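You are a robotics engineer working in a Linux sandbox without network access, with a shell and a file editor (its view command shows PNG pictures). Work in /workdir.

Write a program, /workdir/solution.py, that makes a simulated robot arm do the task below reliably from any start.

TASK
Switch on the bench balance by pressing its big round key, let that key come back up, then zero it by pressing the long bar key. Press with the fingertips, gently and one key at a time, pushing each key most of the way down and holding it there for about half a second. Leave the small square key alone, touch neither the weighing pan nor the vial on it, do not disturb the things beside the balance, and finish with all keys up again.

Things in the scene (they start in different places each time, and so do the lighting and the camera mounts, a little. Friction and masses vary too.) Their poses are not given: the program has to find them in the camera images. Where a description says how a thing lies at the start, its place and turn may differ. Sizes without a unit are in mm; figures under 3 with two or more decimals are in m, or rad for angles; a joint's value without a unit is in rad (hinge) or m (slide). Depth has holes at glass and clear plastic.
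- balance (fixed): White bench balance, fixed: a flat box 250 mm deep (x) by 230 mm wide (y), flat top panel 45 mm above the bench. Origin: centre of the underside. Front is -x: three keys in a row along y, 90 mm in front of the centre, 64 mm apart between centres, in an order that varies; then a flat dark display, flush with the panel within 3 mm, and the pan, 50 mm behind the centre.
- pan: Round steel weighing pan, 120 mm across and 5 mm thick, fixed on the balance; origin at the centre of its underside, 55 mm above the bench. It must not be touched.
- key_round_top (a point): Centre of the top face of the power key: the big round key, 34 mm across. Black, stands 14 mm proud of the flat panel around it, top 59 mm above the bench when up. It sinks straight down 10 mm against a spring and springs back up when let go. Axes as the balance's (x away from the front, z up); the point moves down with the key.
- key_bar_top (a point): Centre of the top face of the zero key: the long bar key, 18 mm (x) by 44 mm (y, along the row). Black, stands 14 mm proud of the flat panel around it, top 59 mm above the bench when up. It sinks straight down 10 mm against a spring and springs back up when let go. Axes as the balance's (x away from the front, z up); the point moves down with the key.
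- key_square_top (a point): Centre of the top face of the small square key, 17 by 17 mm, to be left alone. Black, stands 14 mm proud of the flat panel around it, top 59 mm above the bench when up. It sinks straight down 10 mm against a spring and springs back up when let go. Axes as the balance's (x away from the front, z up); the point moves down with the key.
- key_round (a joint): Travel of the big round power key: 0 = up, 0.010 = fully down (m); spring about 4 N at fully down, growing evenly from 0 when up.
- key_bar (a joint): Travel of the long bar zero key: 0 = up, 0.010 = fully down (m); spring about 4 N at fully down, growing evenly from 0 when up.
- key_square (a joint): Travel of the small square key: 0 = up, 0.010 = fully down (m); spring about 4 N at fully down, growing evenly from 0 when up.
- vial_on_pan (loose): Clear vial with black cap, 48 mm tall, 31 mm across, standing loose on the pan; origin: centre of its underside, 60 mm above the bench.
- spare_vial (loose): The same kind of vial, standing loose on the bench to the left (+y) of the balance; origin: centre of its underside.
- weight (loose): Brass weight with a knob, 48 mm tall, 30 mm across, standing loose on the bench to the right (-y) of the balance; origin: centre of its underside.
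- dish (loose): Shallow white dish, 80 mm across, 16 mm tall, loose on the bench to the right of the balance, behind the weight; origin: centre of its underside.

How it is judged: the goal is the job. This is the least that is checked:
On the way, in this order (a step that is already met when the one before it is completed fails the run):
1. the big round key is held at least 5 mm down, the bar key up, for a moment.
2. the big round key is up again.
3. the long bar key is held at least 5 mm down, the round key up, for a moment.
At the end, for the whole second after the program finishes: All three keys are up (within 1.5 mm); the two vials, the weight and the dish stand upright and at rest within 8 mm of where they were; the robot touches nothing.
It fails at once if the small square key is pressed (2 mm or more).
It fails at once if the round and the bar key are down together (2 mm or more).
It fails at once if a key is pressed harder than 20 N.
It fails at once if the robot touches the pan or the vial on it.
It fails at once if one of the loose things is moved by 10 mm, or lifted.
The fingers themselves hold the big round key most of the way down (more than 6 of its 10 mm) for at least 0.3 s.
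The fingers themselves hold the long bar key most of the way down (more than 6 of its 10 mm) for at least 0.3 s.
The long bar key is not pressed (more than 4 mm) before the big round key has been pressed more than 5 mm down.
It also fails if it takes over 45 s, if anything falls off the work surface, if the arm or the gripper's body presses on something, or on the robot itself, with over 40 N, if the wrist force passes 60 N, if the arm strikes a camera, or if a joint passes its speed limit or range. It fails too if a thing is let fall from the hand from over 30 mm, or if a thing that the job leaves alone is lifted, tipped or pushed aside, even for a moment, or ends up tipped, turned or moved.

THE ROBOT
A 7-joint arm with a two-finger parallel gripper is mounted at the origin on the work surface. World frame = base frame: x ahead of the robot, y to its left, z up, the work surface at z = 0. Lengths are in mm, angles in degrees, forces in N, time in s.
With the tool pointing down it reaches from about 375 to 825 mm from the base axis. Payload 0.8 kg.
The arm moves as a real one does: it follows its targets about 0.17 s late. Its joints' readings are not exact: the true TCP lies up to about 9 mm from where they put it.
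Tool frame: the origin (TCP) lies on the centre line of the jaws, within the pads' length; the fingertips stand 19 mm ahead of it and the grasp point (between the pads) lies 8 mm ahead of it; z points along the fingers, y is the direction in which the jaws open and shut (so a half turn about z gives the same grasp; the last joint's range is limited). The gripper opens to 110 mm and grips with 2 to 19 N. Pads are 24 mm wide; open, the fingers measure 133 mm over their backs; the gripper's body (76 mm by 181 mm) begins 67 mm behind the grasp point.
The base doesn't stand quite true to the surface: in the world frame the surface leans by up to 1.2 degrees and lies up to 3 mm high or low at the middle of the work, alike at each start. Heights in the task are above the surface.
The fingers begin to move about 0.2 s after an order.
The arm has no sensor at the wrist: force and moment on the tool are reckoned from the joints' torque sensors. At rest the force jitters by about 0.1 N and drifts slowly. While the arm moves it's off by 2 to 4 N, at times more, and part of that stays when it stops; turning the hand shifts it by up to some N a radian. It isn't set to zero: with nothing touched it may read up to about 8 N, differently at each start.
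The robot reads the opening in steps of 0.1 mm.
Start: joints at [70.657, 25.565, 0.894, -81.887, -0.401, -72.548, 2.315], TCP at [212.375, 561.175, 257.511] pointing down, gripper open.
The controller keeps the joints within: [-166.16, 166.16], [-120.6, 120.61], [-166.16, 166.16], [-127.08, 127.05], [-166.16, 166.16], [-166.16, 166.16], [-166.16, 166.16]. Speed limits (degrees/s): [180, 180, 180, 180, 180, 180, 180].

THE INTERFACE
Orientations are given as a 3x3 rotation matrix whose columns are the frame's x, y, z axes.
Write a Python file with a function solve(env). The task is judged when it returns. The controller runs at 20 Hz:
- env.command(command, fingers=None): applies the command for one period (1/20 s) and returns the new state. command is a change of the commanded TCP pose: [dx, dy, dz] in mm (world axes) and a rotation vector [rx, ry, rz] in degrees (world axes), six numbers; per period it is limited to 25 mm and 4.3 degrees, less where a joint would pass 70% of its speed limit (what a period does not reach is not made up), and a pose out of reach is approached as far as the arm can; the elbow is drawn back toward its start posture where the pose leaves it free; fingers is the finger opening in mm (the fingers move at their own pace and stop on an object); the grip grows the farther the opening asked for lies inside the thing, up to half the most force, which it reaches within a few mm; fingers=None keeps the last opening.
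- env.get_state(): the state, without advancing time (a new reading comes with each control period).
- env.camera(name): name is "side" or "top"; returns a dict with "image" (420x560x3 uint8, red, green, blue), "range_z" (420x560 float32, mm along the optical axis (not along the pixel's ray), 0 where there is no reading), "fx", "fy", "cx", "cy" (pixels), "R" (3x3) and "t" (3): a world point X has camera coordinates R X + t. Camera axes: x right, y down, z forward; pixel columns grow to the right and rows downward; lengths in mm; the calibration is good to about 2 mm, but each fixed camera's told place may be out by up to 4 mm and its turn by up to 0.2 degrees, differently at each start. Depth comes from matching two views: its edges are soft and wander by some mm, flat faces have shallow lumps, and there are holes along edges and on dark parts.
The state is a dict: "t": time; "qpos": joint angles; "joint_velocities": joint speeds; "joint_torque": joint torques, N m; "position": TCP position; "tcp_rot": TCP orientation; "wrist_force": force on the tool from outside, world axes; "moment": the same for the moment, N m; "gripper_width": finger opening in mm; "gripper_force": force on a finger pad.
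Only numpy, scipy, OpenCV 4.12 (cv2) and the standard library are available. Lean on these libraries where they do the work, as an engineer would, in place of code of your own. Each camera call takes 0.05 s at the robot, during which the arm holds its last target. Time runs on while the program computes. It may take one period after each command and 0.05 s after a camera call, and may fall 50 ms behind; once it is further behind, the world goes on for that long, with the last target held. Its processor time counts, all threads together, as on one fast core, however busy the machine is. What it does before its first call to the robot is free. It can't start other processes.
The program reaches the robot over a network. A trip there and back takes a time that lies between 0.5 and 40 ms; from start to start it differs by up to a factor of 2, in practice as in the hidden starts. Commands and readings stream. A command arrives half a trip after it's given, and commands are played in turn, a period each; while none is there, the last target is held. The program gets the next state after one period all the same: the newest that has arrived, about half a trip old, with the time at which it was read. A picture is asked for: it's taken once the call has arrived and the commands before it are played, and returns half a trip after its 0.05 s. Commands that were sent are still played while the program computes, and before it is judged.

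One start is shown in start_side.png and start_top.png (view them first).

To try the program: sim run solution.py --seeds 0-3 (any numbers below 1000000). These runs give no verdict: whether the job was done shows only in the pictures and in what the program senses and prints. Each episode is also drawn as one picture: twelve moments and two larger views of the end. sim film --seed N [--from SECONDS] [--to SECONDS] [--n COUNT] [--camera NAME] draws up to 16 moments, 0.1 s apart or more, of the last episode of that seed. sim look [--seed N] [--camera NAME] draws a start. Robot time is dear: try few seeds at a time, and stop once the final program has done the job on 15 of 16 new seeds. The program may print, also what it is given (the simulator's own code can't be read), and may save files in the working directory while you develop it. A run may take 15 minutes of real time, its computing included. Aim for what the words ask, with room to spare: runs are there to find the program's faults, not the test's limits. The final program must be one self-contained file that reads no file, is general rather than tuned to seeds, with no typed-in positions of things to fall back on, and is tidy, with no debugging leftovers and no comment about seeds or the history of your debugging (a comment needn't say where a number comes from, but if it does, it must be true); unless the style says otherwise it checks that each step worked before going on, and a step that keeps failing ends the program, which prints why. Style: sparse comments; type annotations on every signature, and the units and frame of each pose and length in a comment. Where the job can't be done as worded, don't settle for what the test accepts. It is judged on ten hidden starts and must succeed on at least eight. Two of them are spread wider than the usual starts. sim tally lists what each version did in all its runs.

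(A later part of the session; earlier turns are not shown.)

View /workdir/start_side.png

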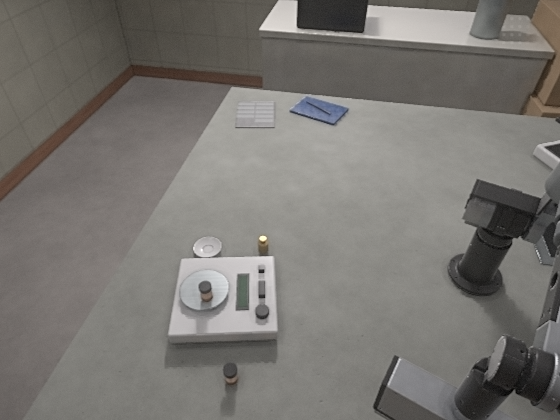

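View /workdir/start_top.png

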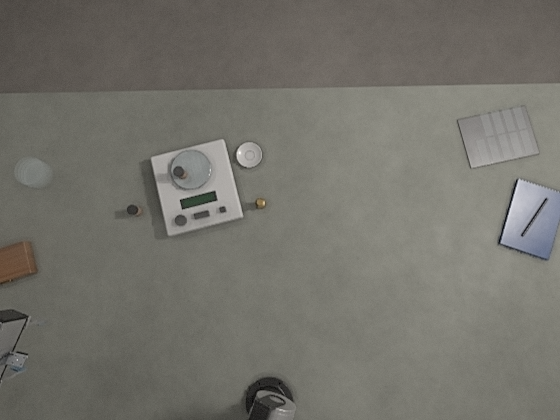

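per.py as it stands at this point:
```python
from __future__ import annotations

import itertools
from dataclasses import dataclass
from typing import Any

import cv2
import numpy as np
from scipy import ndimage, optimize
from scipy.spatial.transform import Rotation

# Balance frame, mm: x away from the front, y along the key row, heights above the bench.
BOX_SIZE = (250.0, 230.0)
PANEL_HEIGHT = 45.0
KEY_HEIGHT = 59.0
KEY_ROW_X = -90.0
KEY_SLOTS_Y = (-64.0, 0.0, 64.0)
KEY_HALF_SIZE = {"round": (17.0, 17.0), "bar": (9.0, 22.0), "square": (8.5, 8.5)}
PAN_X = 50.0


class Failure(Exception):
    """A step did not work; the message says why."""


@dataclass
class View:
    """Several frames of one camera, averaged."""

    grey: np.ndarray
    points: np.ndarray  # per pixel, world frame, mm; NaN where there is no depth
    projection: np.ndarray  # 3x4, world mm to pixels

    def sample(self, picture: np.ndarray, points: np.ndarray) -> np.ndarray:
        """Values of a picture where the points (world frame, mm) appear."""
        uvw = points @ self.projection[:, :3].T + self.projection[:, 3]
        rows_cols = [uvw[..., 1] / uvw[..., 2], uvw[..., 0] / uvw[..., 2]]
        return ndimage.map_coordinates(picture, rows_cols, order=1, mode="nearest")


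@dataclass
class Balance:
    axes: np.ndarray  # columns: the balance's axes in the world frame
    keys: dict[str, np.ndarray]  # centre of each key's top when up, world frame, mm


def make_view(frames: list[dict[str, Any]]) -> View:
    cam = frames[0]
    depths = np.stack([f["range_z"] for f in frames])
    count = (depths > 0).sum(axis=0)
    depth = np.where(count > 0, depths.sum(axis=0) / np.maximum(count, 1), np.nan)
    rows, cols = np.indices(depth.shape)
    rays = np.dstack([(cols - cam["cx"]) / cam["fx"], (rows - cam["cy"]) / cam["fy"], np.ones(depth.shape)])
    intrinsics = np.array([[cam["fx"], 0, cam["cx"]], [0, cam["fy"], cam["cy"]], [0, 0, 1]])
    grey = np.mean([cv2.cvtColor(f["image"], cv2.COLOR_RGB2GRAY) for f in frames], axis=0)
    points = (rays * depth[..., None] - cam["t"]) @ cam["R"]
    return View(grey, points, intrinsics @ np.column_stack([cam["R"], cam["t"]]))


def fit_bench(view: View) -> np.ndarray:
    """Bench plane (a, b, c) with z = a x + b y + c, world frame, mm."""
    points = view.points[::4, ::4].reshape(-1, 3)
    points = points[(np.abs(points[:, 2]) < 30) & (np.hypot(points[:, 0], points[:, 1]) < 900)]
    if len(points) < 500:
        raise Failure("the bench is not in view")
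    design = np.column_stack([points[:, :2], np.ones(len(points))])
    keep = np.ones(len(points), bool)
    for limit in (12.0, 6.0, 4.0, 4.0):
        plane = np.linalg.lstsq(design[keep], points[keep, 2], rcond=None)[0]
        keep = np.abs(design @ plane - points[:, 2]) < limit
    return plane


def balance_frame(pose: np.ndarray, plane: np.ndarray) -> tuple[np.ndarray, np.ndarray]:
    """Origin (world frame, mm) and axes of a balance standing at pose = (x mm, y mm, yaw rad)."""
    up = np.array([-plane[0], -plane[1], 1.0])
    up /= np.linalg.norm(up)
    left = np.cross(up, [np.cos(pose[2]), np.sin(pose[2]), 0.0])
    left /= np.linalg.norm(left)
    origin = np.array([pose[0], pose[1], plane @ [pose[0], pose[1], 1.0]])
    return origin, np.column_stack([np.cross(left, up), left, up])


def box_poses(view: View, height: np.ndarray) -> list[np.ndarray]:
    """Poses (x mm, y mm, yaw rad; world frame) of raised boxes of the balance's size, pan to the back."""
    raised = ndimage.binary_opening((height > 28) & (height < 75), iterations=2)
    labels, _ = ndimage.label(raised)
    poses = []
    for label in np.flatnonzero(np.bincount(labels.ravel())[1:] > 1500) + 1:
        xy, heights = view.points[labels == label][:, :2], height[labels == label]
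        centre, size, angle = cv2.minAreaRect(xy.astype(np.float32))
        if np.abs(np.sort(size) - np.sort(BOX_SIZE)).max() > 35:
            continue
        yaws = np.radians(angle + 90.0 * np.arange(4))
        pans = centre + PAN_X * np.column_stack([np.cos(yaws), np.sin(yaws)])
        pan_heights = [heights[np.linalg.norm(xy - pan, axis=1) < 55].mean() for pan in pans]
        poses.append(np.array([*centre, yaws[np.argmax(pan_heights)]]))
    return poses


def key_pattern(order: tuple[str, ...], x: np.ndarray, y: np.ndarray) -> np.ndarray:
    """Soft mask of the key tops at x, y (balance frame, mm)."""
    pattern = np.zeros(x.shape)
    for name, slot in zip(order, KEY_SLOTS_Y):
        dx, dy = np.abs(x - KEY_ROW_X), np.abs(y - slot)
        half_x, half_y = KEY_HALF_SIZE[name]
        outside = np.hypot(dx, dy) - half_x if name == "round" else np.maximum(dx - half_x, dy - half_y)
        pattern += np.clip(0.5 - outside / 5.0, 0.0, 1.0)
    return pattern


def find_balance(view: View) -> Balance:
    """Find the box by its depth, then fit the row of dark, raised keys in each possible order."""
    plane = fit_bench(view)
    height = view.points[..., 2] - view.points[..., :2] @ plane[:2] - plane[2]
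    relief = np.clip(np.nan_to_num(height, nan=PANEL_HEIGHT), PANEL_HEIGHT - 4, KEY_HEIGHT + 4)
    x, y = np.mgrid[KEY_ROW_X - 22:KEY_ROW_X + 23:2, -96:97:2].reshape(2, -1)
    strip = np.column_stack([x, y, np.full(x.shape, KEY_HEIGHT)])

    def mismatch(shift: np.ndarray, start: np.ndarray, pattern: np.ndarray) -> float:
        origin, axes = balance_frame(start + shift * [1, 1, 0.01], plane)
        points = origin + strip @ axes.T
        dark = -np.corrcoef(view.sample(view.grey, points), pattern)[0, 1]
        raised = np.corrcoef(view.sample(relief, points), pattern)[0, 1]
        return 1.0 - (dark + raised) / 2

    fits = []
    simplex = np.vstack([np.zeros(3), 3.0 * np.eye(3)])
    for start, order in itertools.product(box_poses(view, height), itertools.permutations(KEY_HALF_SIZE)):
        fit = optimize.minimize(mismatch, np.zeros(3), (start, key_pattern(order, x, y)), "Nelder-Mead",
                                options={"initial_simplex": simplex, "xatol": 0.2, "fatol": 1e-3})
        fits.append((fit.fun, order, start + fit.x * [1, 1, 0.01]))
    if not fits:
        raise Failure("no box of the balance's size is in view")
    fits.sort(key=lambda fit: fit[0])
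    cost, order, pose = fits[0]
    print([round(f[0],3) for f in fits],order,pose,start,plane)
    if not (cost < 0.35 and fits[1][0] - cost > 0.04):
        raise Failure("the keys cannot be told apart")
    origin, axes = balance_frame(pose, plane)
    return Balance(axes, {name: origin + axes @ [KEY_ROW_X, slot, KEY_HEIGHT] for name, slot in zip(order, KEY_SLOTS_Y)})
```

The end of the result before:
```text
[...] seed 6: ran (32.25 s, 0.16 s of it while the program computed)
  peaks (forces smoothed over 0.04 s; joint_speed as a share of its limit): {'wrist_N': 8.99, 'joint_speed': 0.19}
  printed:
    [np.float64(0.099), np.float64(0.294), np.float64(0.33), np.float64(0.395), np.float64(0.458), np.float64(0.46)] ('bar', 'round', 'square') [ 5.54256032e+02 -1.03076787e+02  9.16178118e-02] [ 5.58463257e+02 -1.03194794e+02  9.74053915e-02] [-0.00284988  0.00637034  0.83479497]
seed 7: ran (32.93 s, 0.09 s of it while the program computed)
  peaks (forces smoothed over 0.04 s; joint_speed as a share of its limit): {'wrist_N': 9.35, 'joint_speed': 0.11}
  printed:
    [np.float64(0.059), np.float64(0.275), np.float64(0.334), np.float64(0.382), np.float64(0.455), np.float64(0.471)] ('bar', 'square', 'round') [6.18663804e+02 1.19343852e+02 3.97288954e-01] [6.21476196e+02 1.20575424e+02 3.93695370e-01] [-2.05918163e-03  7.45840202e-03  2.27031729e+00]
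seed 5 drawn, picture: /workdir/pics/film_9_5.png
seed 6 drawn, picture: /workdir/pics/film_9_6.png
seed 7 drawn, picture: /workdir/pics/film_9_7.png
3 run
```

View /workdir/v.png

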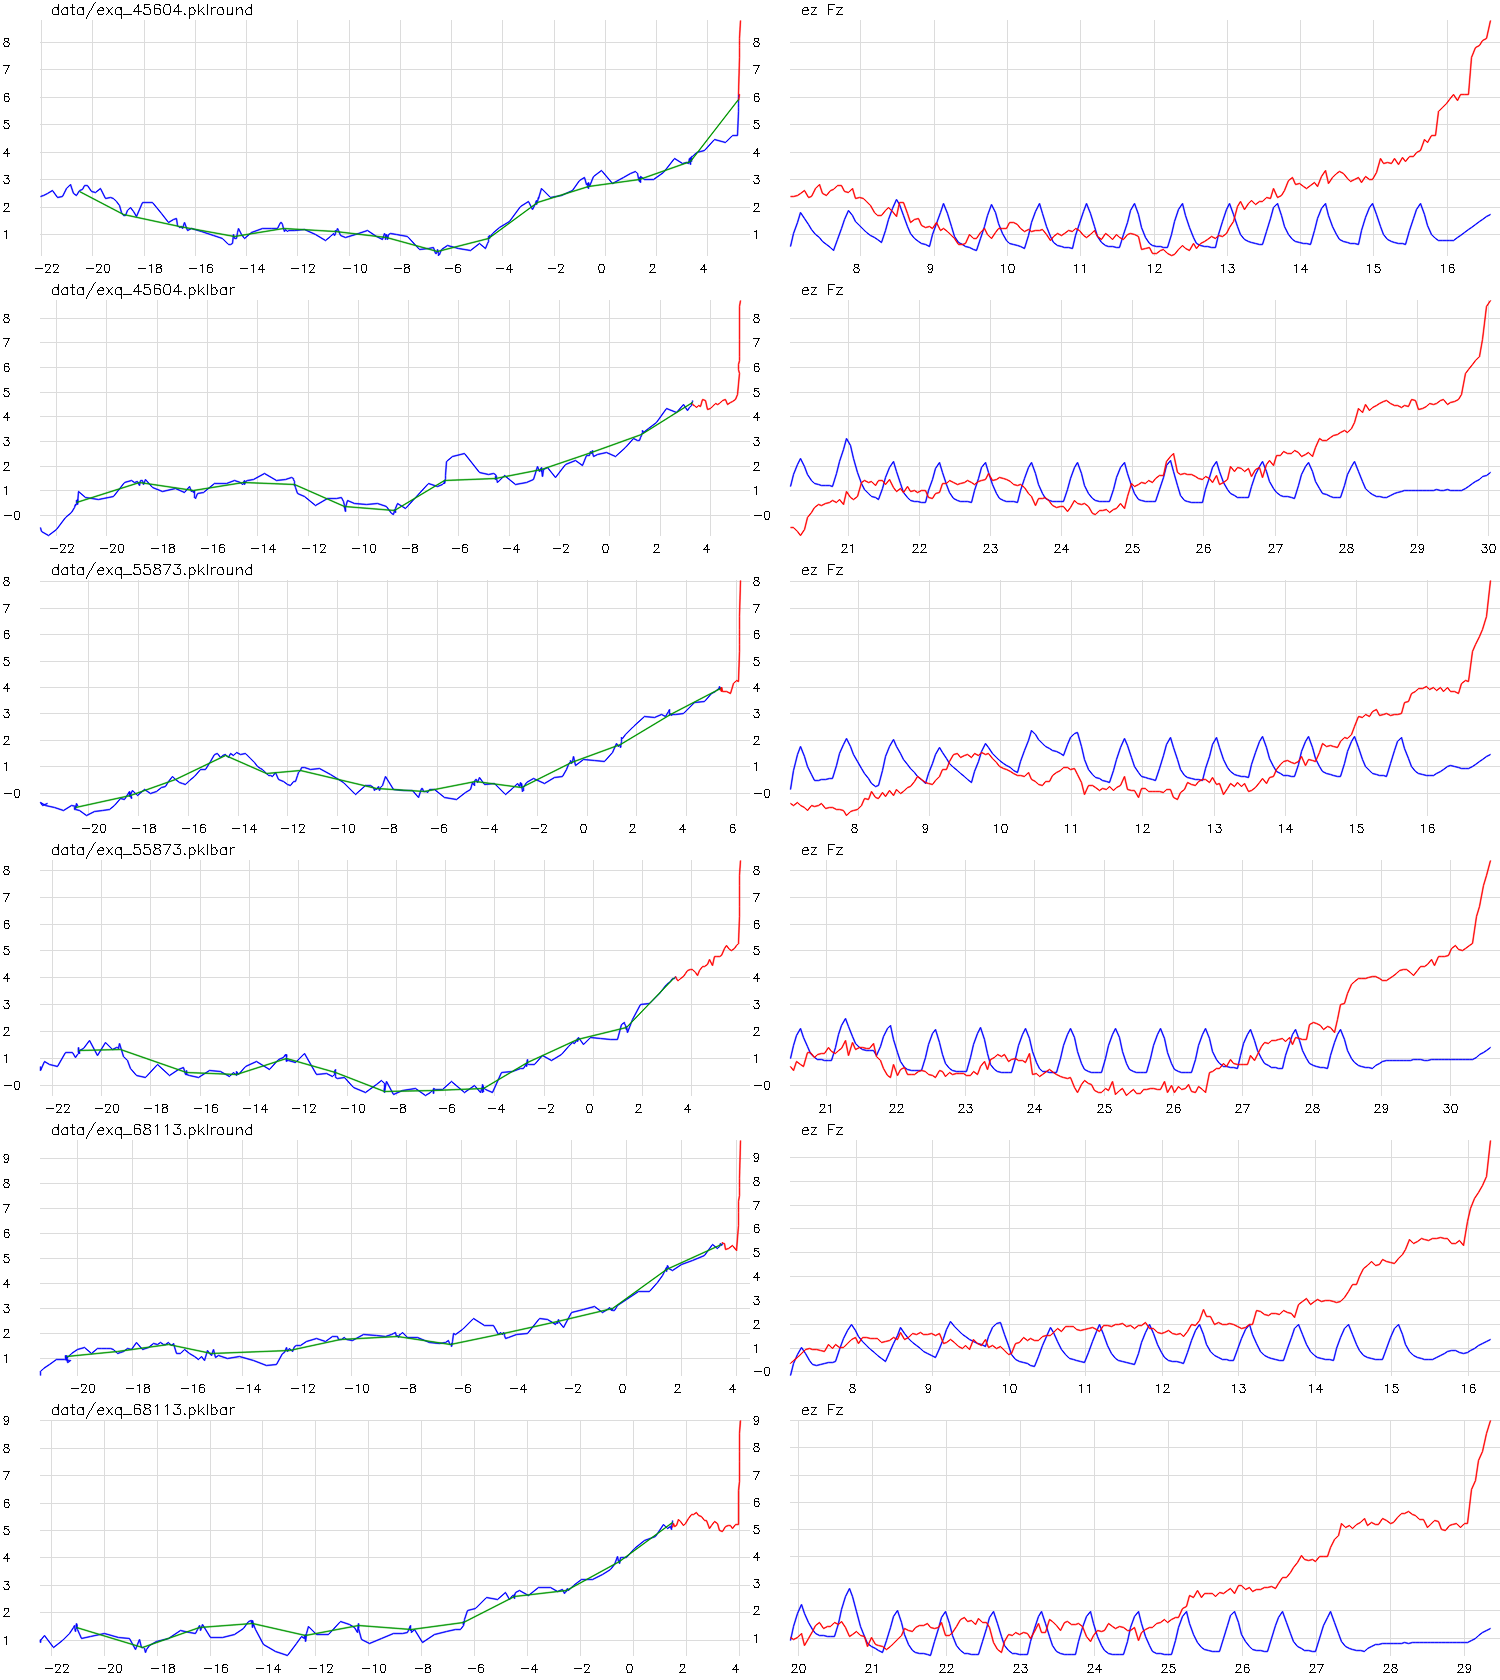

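```bash
cd /workdir; cat > a3.py <<'E'
from per import *
import pickle,glob
rows=[]
for f in sorted(glob.glob('data/ex*')):
    d=pickle.load(open(f,'rb'))
    for name in('round',):
        s=d[name+'hs']; R=np.array(s['tcp_rot'])@np.diag([1,-1,-1]); row=[]
        for cam in('top','side'):
            v=make_view(d[name+'hover'][cam]); P=((v.points-s['position'])@R).reshape(-1,3)
            P=P[(np.abs(P[:,0])<80)&(np.abs(P[:,1])<110)&(P[:,2]>-25)&(P[:,2]<170)]
            col=cv2.applyColorMap(((P[:,2]+25)*1.3).astype('u1'),cv2.COLORMAP_TURBO)[:,0]
            for a,b,ca,cb,w in((1,0,110,80,440),(0,2,80,170,320)):
                im=np.full((390,w,3),255,'u1')
                for g in range(-200,200,20):
                    c=(0,0,0) if g==0 else (215,)*3
                    cv2.line(im,((ca+g)*2,0),((ca+g)*2,400),c); cv2.line(im,(0,(cb-g)*2),(w,(cb-g)*2),c)
                for p,c in zip(P,col): cv2.circle(im,(int((ca+p[a])*2),int((cb-p[b])*2)),1,c.tolist(),-1)
                row.append(im)
        rows.append(np.hstack(row))
cv2.imwrite('v.png',np.vstack(rows))
E
python a3.py
```

View /workdir/v.png

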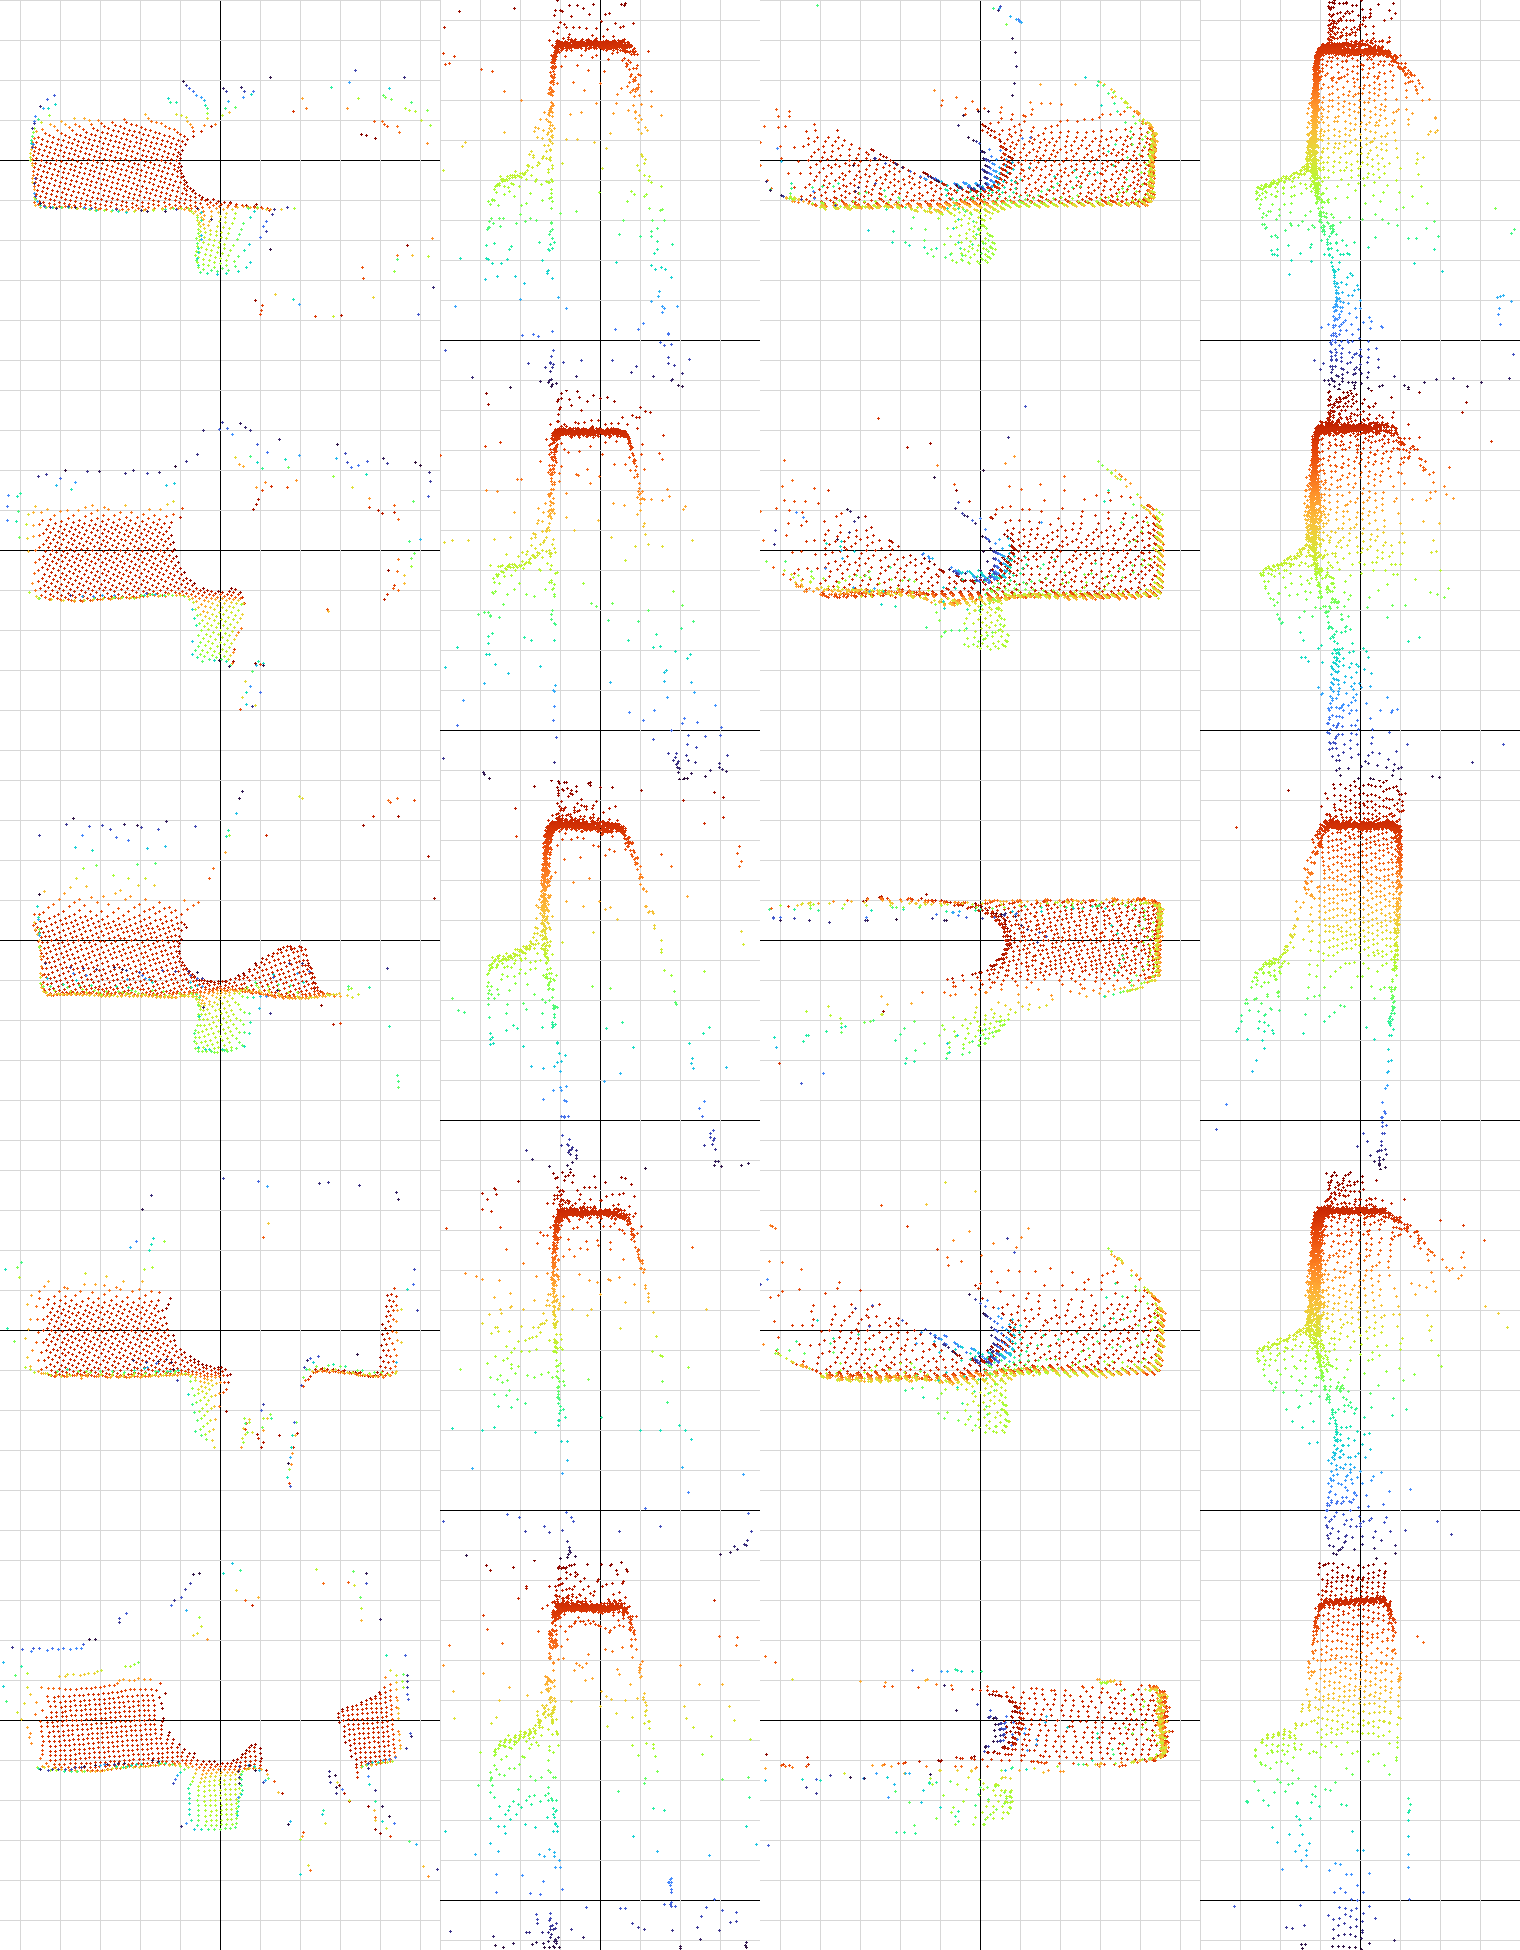

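```bash
cd /workdir; cat > a4.py <<'E'
from per import *
import pickle,glob
np.set_printoptions(precision=2,suppress=True)
def top_of(frames,s):
    R=np.array(s['tcp_rot'])@np.diag([1,-1,-1])
    P=((make_view(frames).points-s['position'])@R).reshape(-1,3)
    P=P[(np.abs(P[:,0])<40)&(np.abs(P[:,1])>30)&(np.abs(P[:,1])<80)&(np.abs(P[:,2]-150)<16)]
    z=np.median(P[:,2]); Q=P[np.abs(P[:,2]-z)<4]; x=np.percentile(Q[:,0],[3,97]); Q=Q[np.abs(Q[:,0]-x.mean())<11]
    return np.array([Q[:,2].mean(),x.mean(),x[1]-x[0],len(Q)])
def panel(frames,d,name):
    o=np.mean(list(d['keys'].values()),0); P=((make_view(frames).points-o)@d['axes']).reshape(-1,3)
    m=(P[:,0]>-25)&(P[:,0]<200)&(np.abs(P[:,1])<100)&(np.hypot(P[:,0]-140,P[:,1])>75)&~((np.abs(P[:,0]-45)<22)&(np.abs(P[:,1])<62))&~((np.abs(P[:,0])<26)&(np.abs(P[:,1])<95))&(np.abs(P[:,2]+14)<8)
    return P[m,2].mean()+14
for f in sorted(glob.glob('data/ex*')):
    if 'exp_558' in f: continue
    d=pickle.load(open(f,'rb')); up=d['axes'][:,2]
    print(f,'panel',[round(panel([c],d,0),2) for c in d['top']],[round(panel([c],d,0),2) for c in d['side']])
    for name in('round','bar'):
        l=[s for s in d['log'] if s['tag']==name+'hold']; bot=(d['keys'][name]-l[-1]['position'])@up+19
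        s=d[name+'hs']
        for cam in('top','side'):
            t=top_of(d[name+'hover'][cam],s)
            print('  ',name,cam,'bot %.2f'%bot,t,np.array([top_of([c],s)[0] for c in d[name+'hover'][cam]]),'K bench %.2f  K panel %.2f'%(t[0]-bot,t[0]-bot-panel(d[cam],d,0)))
E
python a4.py
```

```text
data/exp_44951.pkl panel [np.float64(0.12), np.float64(0.03), np.float64(0.2), np.float64(-0.08)] [np.float64(-3.84), np.float64(-3.88), np.float64(-3.81), np.float64(-4.03)]
   round top bot 5.71 [147.75  -3.29  36.45 179.  ] [147.39 147.24 148.27] K bench 142.04  K panel 141.97
   round side bot 5.71 [145.11  -3.77  34.61 221.  ] [144.5  145.13 145.34] K bench 139.40  K panel 143.42
   bar top bot 5.89 [147.57  -5.11  32.86 178.  ] [147.64 147.44 147.41] K bench 141.68  K panel 141.62
   bar side bot 5.89 [144.07  -2.44  38.55 194.  ] [143.95 144.06 144.31] K bench 138.18  K panel 142.20
data/exq_45604.pkl panel [np.float64(-0.41), np.float64(-0.29), np.float64(-0.27), np.float64(-0.22)] [np.float64(-0.32), np.float64(-0.68), np.float64(-0.2), np.float64(-0.62)]
   round top bot 5.26 [147.07  -7.64  35.72 211.  ] [147.24 146.82 146.99] K bench 141.81  K panel 142.12
   round side bot 5.26 [146.88   1.35  35.41 185.  ] [147.16 146.59 146.81] K bench 141.62  K panel 142.05
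   bar top bot 5.17 [147.03  -7.48  34.62 184.  ] [146.77 146.95 147.04] K bench 141.86  K panel 142.17
   bar side bot 5.17 [147.25   1.66  35.   137.  ] [147.64 147.16 146.94] K bench 142.08  K panel 142.51
data/exq_55873.pkl panel [np.float64(0.06), np.float64(-0.44), np.float64(0.06), np.float64(-0.14)] [np.float64(0.74), np.float64(1.24), np.float64(0.94), np.float64(1.5)]
   round top bot 6.14 [148.81  -4.11  34.22 176.  ] [149.57 148.42 148.12] K bench 142.68  K panel 142.79
   round side bot 6.14 [149.5   -4.26  34.07 168.  ] [149.55 149.02 149.84] K bench 143.37  K panel 142.24
   bar top bot 5.98 [148.21  -4.01  33.38 174.  ] [147.8  148.55 147.96] K bench 142.24  K panel 142.35
   bar side bot 5.98 [150.28  -3.84  35.89 178.  ] [150.49 149.86 150.29] K bench 144.30  K panel 143.18
data/exq_68113.pkl panel [np.float64(-0.26), np.float64(-0.18), np.float64(0.02), np.float64(0.14)] [np.float64(3.17), np.float64(3.05), np.float64(3.07), np.float64(2.71)]
   round top bot 4.14 [146.15  -4.83  33.84 247.  ] [146.44 146.38 145.65] K bench 142.01  K panel 142.08
   round side bot 4.14 [149.33  -3.08  32.36  98.  ] [149.4  149.77 148.86] K bench 145.19  K panel 142.17
   bar top bot 4.03 [146.96  -2.78  34.99 271.  ] [147.12 146.87 146.72] K bench 142.93  K panel 143.00
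   bar side bot 4.03 [149.9   -2.33  33.73  90.  ] [149.34 149.42 150.79] K bench 145.87  K panel 142.85
```

```bash
cd /workdir; python - <<'E'
s=open('per.py').read()
s='''"""Switch a bench balance on (round key), then zero it (bar key).

The top camera finds the keys. Neither the joint readings nor the force are exact enough to set
the depth of a press, so above each key the cameras measure the hand against the balance's panel.
"""
'''+s
s=s.replace("    print([round(f[0],3) for f in fits],order,pose,start,plane)\n","")
s=s.replace("from typing import Any\n","from typing import Any, Callable, TypeVar\n")
s=s.replace('''PAN_X = 50.0
''','''KEY_TRAVEL = 10.0
PAN_X = 50.0

# Hand, mm along the fingers from the TCP.
TIP_AHEAD = 19.0
BODY_TOP_BEHIND = 152.4  # flat top of the gripper's body, measured by contact with the keys' end stops

# Fingertip levels, mm above the top of a key that is up.
TRAVEL_LEVEL = 150.0
HOVER_LEVEL = 25.0
READY_LEVEL = 5.0
PRESSED_LEVEL = -8.4

PERIOD = 0.05  # s
HOLD_TIME = 0.5  # s
PEAK_SPEED = 320.0  # mm/s
PEAK_TURN_RATE = 60.0  # degrees/s
SPRING_FORCE = 1.5  # N, least rise that shows the key's spring
STOP_FORCE = 6.5  # N, rise that only a hard stop gives
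ATTEMPTS = 3

T = TypeVar("T")
''')
s=s.replace('''class Balance:
''','''class Balance:
    origin: np.ndarray  # centre of the underside, world frame, mm
''')
s=s.replace('''def make_view(frames: list[dict[str, Any]]) -> View:
''','''def look(env: Any, camera: str) -> View:
    frames = [env.camera(camera) for _ in range(4)]
''')
s=s.replace('''    return Balance(axes, {name: origin + axes @ [KEY_ROW_X, slot, KEY_HEIGHT] for name, slot in zip(order, KEY_SLOTS_Y)})
''','''    keys = {name: origin + axes @ [KEY_ROW_X, slot, KEY_HEIGHT] for name, slot in zip(order, KEY_SLOTS_Y)}
    return Balance(origin, axes, keys)
''')
s+='''

def panel_offset(view: View, balance: Balance) -> float:
    """How much higher (mm) this camera sees the bare panel than the fitted balance has it."""
    x, y, z = ((view.points.reshape(-1, 3) - balance.origin) @ balance.axes).T
    bare = (np.abs(x) < 112) & (np.abs(y) < 100) & (np.abs(z - PANEL_HEIGHT) < 10)
    bare &= (np.hypot(x - PAN_X, y) > 75) & (x > KEY_ROW_X + 26) & ((x > -23) | (np.abs(y) > 62))
    if bare.sum() < 300:
        raise Failure("the balance's panel is hidden")
    return float(stats.trim_mean(z[bare], 0.1)) - PANEL_HEIGHT


def key_height(view: View, balance: Balance, name: str) -> float:
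    """Height (mm) of the middle of a key above the fitted panel, as the blurred depth shows it."""
    local = (view.points.reshape(-1, 3) - balance.keys[name]) @ balance.axes
    on_key = (np.abs(local[:, :2]) < 0.7 * np.array(KEY_HALF_SIZE[name])).all(axis=1)
    if on_key.sum() < 4:
        raise Failure(f"the {name} key is hidden")
    return float(np.median(local[on_key, 2])) + KEY_HEIGHT - PANEL_HEIGHT


def sight_hand(view: View, state: dict[str, Any]) -> tuple[float, float]:
    """Seen minus reported place of the hand, mm: across its body (tool x) and upward (tool -z)."""
    x, y, z = ((view.points.reshape(-1, 3) - state["position"]) @ state["tcp_rot"]).T
    rise = -z - BODY_TOP_BEHIND
    face = (np.abs(x) < 40) & (np.abs(y) > 30) & (np.abs(y) < 80) & (np.abs(rise) < 17)
    if face.sum() >= 60:
        face &= np.abs(rise - np.median(rise[face])) < 4
    if face.sum() < 60:
        raise Failure("the top of the hand is hidden")
    near, far = np.percentile(x[face], [3, 97])
    if not 26 < far - near < 46:
        raise Failure("the top of the hand does not have its known width")
    across = (near + far) / 2
    return float(across), float(rise[face & (np.abs(x - across) < 11)].mean())


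def retry(step: Callable[[], T]) -> T:
    for _ in range(ATTEMPTS - 1):
        try:
            return step()
        except Failure as failure:
            print(f"Trying again: {failure}.")
    return step()


def ease(seconds: float) -> np.ndarray:
    """Minimum-jerk progress up to 1, one value per period; its peak rate is 1.875 times its mean."""
    u = np.linspace(0.0, 1.0, int(np.ceil(seconds / PERIOD)) + 1)[1:]
    return u**3 * (10 - 15 * u + 6 * u**2)


class Arm:
    """Moves the shut hand. Positions are of the TCP as the joints report it, world frame, mm."""

    def __init__(self, env: Any) -> None:
        self.env = env
        self.state = env.get_state()
        self.target = np.array(self.state["position"])
        self.rotation = Rotation.from_matrix(self.state["tcp_rot"])

    def step(self, position: np.ndarray, rotation: Rotation) -> None:
        turn = (rotation * self.rotation.inv()).as_rotvec(degrees=True)
        self.state = self.env.command(np.concatenate([position - self.target, turn]), 0.0)
        self.target, self.rotation = position, rotation

    def wait(self, seconds: float) -> None:
        for _ in range(round(seconds / PERIOD)):
            self.step(self.target, self.rotation)

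    def move(self, position: np.ndarray, rotation: Rotation, least_time: float = 0.8) -> None:
        """Go to a pose, curving round the base so as to stay within reach."""
        start, start_rotation = self.target, self.rotation
        turn = (rotation * start_rotation.inv()).as_rotvec(degrees=True)
        radii = [np.hypot(*start[:2]), np.hypot(*position[:2])]
        seconds = 1.875 * max(np.linalg.norm(position - start) / PEAK_SPEED, np.linalg.norm(turn) / PEAK_TURN_RATE)
        for u in ease(max(seconds, least_time)):
            point = start + u * (position - start)
            point[:2] *= np.interp(u, [0, 1], radii) / np.hypot(*point[:2])
            self.step(point, Rotation.from_rotvec(u * turn, degrees=True) * start_rotation)

    def settle(self) -> None:
        """Come to rest on the target, making up for motion that the controller dropped."""
        goal, goal_rotation = self.target, self.rotation
        for _ in range(ATTEMPTS):
            self.wait(0.5)
            reached, rotation = np.array(self.state["position"]), Rotation.from_matrix(self.state["tcp_rot"])
            self.target, self.rotation = reached, rotation
            if np.linalg.norm(goal - reached) < 2.0 and (goal_rotation * rotation.inv()).magnitude() < 0.01:
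                return
            self.move(goal, goal_rotation)
        raise Failure("the arm does not reach its target")


class Job:
    def __init__(self, env: Any) -> None:
        self.env = env
        self.arm = Arm(env)
        top = look(env, "top")
        self.balance = find_balance(top)
        self.up = self.balance.axes[:, 2]
        # The hand's long side lies along the key row, clear of the pan, and its pads lie across the bar key.
        self.hand_rotation = Rotation.from_matrix(self.balance.axes @ np.diag([1.0, -1.0, -1.0]))
        self.panel_offsets = {"top": panel_offset(top, self.balance),
                              "side": panel_offset(look(env, "side"), self.balance)}
        self.heights_when_up = {name: key_height(top, self.balance, name) for name in self.balance.keys}

    def hand_error(self) -> np.ndarray:
        """True minus reported place of the hand relative to the balance, world axes, mm."""
        across, rise = sight_hand(look(self.env, "top"), self.arm.state)
        rises = [rise - self.panel_offsets["top"]]
        try:
            rises.append(sight_hand(look(self.env, "side"), self.arm.state)[1] - self.panel_offsets["side"])
        except Failure as failure:
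            print(f"Going by the top camera alone; in the side view {failure}.")
        if np.ptp(rises) > 3.0:
            raise Failure("the cameras disagree on the height of the hand")
        return self.balance.axes @ [across, 0.0, np.mean(rises)]

    def level(self, touch: np.ndarray) -> float:
        """Fingertip level (mm) above a key; touch is the TCP position (world frame, mm) at first contact."""
        return float((self.arm.state["position"] - touch) @ self.up)

    def force(self) -> float:
        """Upward force on the hand, N, not zeroed."""
        return float(self.arm.state["wrist_force"] @ self.up)

    def push(self, path: np.ndarray, limit: float) -> bool:
        """Sink along a path (mm below the present target); at the limit (N), ease off and return True."""
        arm, start = self.arm, self.arm.target
        for depth in path:
            arm.step(start - depth * self.up, arm.rotation)
            if self.force() > limit:
                arm.step(arm.state["position"] + (KEY_TRAVEL + PRESSED_LEVEL) * self.up, arm.rotation)
                return True
        return False

    def push_and_hold(self, name: str, touch: np.ndarray) -> None:
        """Press from just above the key; touch is the TCP position (world frame, mm) at first contact."""
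        unloaded = self.force()
        stroke = (self.level(touch) - PRESSED_LEVEL) * ease(1.2)
        hold = np.full(round(HOLD_TIME / PERIOD), stroke[-1])
        at_stop = self.push(np.concatenate([stroke, hold]), unloaded + STOP_FORCE)
        if not at_stop and self.force() - unloaded < SPRING_FORCE:
            # The force error can mask the spring; the end stop is unmistakable and lies above the panel.
            at_stop = self.push(np.arange(0.1, 4.0, 0.1), self.force() + 3.5)
            if not at_stop:
                raise Failure(f"the fingertips missed the {name} key")
        if at_stop:
            if self.level(touch) > -0.5 * KEY_TRAVEL:
                raise Failure(f"the {name} key does not go down")
            self.arm.wait(HOLD_TIME)
        elif self.level(touch) > -0.7 * KEY_TRAVEL:
            raise Failure(f"the arm stopped short on the {name} key")

    def press(self, name: str) -> None:
        arm = self.arm
        touch = self.balance.keys[name] + TIP_AHEAD * self.up
        arm.move(touch + HOVER_LEVEL * self.up, self.hand_rotation)
        arm.settle()
        touch = touch - self.hand_error()
        arm.move(touch + READY_LEVEL * self.up, self.hand_rotation)
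        arm.settle()
        try:
            self.push_and_hold(name, touch)
        finally:
            arm.move(arm.target + (HOVER_LEVEL - PRESSED_LEVEL) * self.up, self.hand_rotation)

    def check_keys_up(self) -> None:
        view = look(self.env, "top")
        for name, height in self.heights_when_up.items():
            if abs(key_height(view, self.balance, name) - height) > 3.5:
                raise Failure(f"the {name} key is not seen to be up")

    def operate(self, name: str) -> None:
        """Press a key, then swing the hand out of the top camera's way to see that all keys are up."""
        arm = self.arm
        above = self.balance.keys[name] + (TIP_AHEAD + TRAVEL_LEVEL) * self.up
        arm.move(above, self.hand_rotation)
        if arm.state["gripper_width"] > 3.0:
            raise Failure("the fingers did not shut")
        try:
            retry(lambda: self.press(name))
        finally:
            arm.move(above, self.hand_rotation)
        arm.move(Rotation.from_euler("z", 35, degrees=True).apply(above), self.hand_rotation)
        arm.wait(0.2)
        retry(self.check_keys_up)


def solve(env: Any) -> None:
    try:
        job = retry(lambda: Job(env))
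        job.operate("round")
        job.operate("bar")
    except Failure as failure:
        print(f"Stopped: {failure}.")
    else:
        print("Done: power key and zero key pressed, all keys up.")
'''
s=s.replace("from scipy import ndimage, optimize","from scipy import ndimage, optimize, stats")
open('solution.py','w').write(s)
E
cat > mkdev.sh <<'E'
cat solution.py > dev.py; cat >> dev.py <<'F'

import pickle
_solve=solve; LOG=[]; PR=[]; SH={}
_step=Arm.step
def step(self,p,r):
    _step(self,p,r); LOG.append(dict(self.state,cmd=p))
Arm.step=step
_pah=Job.push_and_hold
def pah(self,name,touch):
    i=len(LOG); f0=self.force(); l0=self.level(touch)
    try: _pah(self,name,touch)
    finally:
        print(name,'t %.1f'%self.arm.state['t'],'key',self.balance.keys[name].round(0),'start %.2f end %.2f rise %.2f n %d'%(l0,self.level(touch),self.force()-f0,len(LOG)-i))
        PR.append((name,i,touch,self.up))
    SH[name]=(self.env.camera('side'),self.balance.keys[name]) if SNAP else None
    if PROBE:
        self.push(np.arange(0.1,5,0.1),self.force()+3); print('   STOP at %.2f'%min((s['position']-touch)@self.up for s in LOG[i:]))
Job.push_and_hold=pah
_sh=sight_hand
def sight_hand(v,s):
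    r=_sh(v,s); print('   sight %.1f %.2f'%r); return r
_po=panel_offset
def panel_offset(v,b):
    r=_po(v,b); print('   panel %.2f'%r,'yaw %.0f'%np.degrees(np.arctan2(b.axes[1,0],b.axes[0,0]))); return r
_kh=key_height; KH=[]
def key_height(v,b,n):
    r=_kh(v,b,n); KH.append(round(r,1)); return r
def solve(env):
    _solve(env); print(np.array(KH).tolist())
    pickle.dump((LOG,PR,SH),open('data/dev_%d.pkl'%int(abs(PR[0][2][0])*1000),'wb'))
F
echo "PROBE=$1; SNAP=$2" >> dev.py
E
sh mkdev.sh True True; sim run dev.py --seeds 8-11
```

```text
seed 8: ran (27.99 s, 0.09 s of it while the program computed)
  peaks (forces smoothed over 0.04 s; joint_speed as a share of its limit): {'wrist_N': 8.45, 'joint_speed': 0.21}
  printed:
       panel -0.46 yaw 21
       panel -0.87 yaw 21
       sight -5.4 -2.76
       sight -2.6 -3.58
    round t 9.8 key [ 558. -118.   61.] start 3.80 end -7.59 rise 1.87 n 34
       STOP at -9.56
       sight -5.7 -2.01
       sight -2.2 -3.66
    bar t 21.6 key [514.   1.  62.] start 4.32 end -8.01 rise 2.91 n 34
       STOP at -9.64
    Done: power key and zero key pressed, all keys up.
    [12.1, 11.1, 12.8, 11.9, 12.0, 12.5, 12.3, 12.4, 12.6]
seed 9: ran (27.62 s, 0.12 s of it while the program computed)
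  peaks (forces smoothed over 0.04 s; joint_speed as a share of its limit): {'wrist_N': 8.03, 'joint_speed': 0.22}
  printed:
       panel 0.16 yaw -16
       panel -3.05 yaw -16
       sight -2.1 -7.67
       sight -2.9 -11.65
    round t 10.0 key [ 470. -174.   54.] start 3.99 end -7.55 rise 3.82 n 34
       STOP at -9.34
       sight -1.2 -8.04
       sight -5.3 -12.60
    bar t 21.1 key [ 488. -112.   55.] start 4.28 end -8.29 rise 3.30 n 34
       STOP at -9.95
    Done: power key and zero key pressed, all keys up.
    [13.5, 13.9, 12.9, 13.0, 13.9, 14.1, 13.0, 14.3, 13.4]
seed 10: ran (26.86 s, 0.14 s of it while the program computed)
  peaks (forces smoothed over 0.04 s; joint_speed as a share of its limit): {'wrist_N': 7.75, 'joint_speed': 0.23}
  printed:
       panel -0.44 yaw -17
       panel 5.49 yaw -17
       sight -5.9 -10.00
       sight -3.2 -5.00
    round t 9.6 key [ 477. -105.   53.] start 3.93 end -7.55 rise 1.80 n 34
       STOP at -9.03
       sight -7.4 -9.88
       sight -4.7 -4.83
    bar t 21.1 key [ 459. -166.   52.] start 4.29 end -7.98 rise 4.37 n 34
       STOP at -8.72
    Done: power key and zero key pressed, all keys up.
    [14.2, 12.3, 12.2, 13.9, 11.7, 12.2, 14.5, 12.3, 12.0]
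seed 11: ran (25.91 s, 0.09 s of it while the program computed)
  peaks (forces smoothed over 0.04 s; joint_speed as a share of its limit): {'wrist_N': 7.77, 'joint_speed': 0.24}
  printed:
       panel -0.12 yaw -8
       panel 8.73 yaw -8
       sight -6.2 -9.27
       sight 0.8 -1.65
    round t 8.7 key [440.  46.  55.] start 3.65 end -7.61 rise 3.51 n 34
       STOP at -9.76
       sight -6.2 -9.46
       sight 1.3 -2.92
    bar t 19.6 key [458. 173.  56.] start 4.31 end -8.10 rise 5.11 n 34
       STOP at -10.01
    Done: power key and zero key pressed, all keys up.
    [13.0, 11.8, 13.9, 12.3, 13.5, 13.5, 12.9, 12.4, 13.0]
seed 8 drawn, picture: /workdir/pics/film_13_8.png
seed 9 drawn, picture: /workdir/pics/film_13_9.png
seed 10 drawn, picture: /workdir/pics/film_13_10.png
seed 11 drawn, picture: /workdir/pics/film_13_11.png
4 run
```

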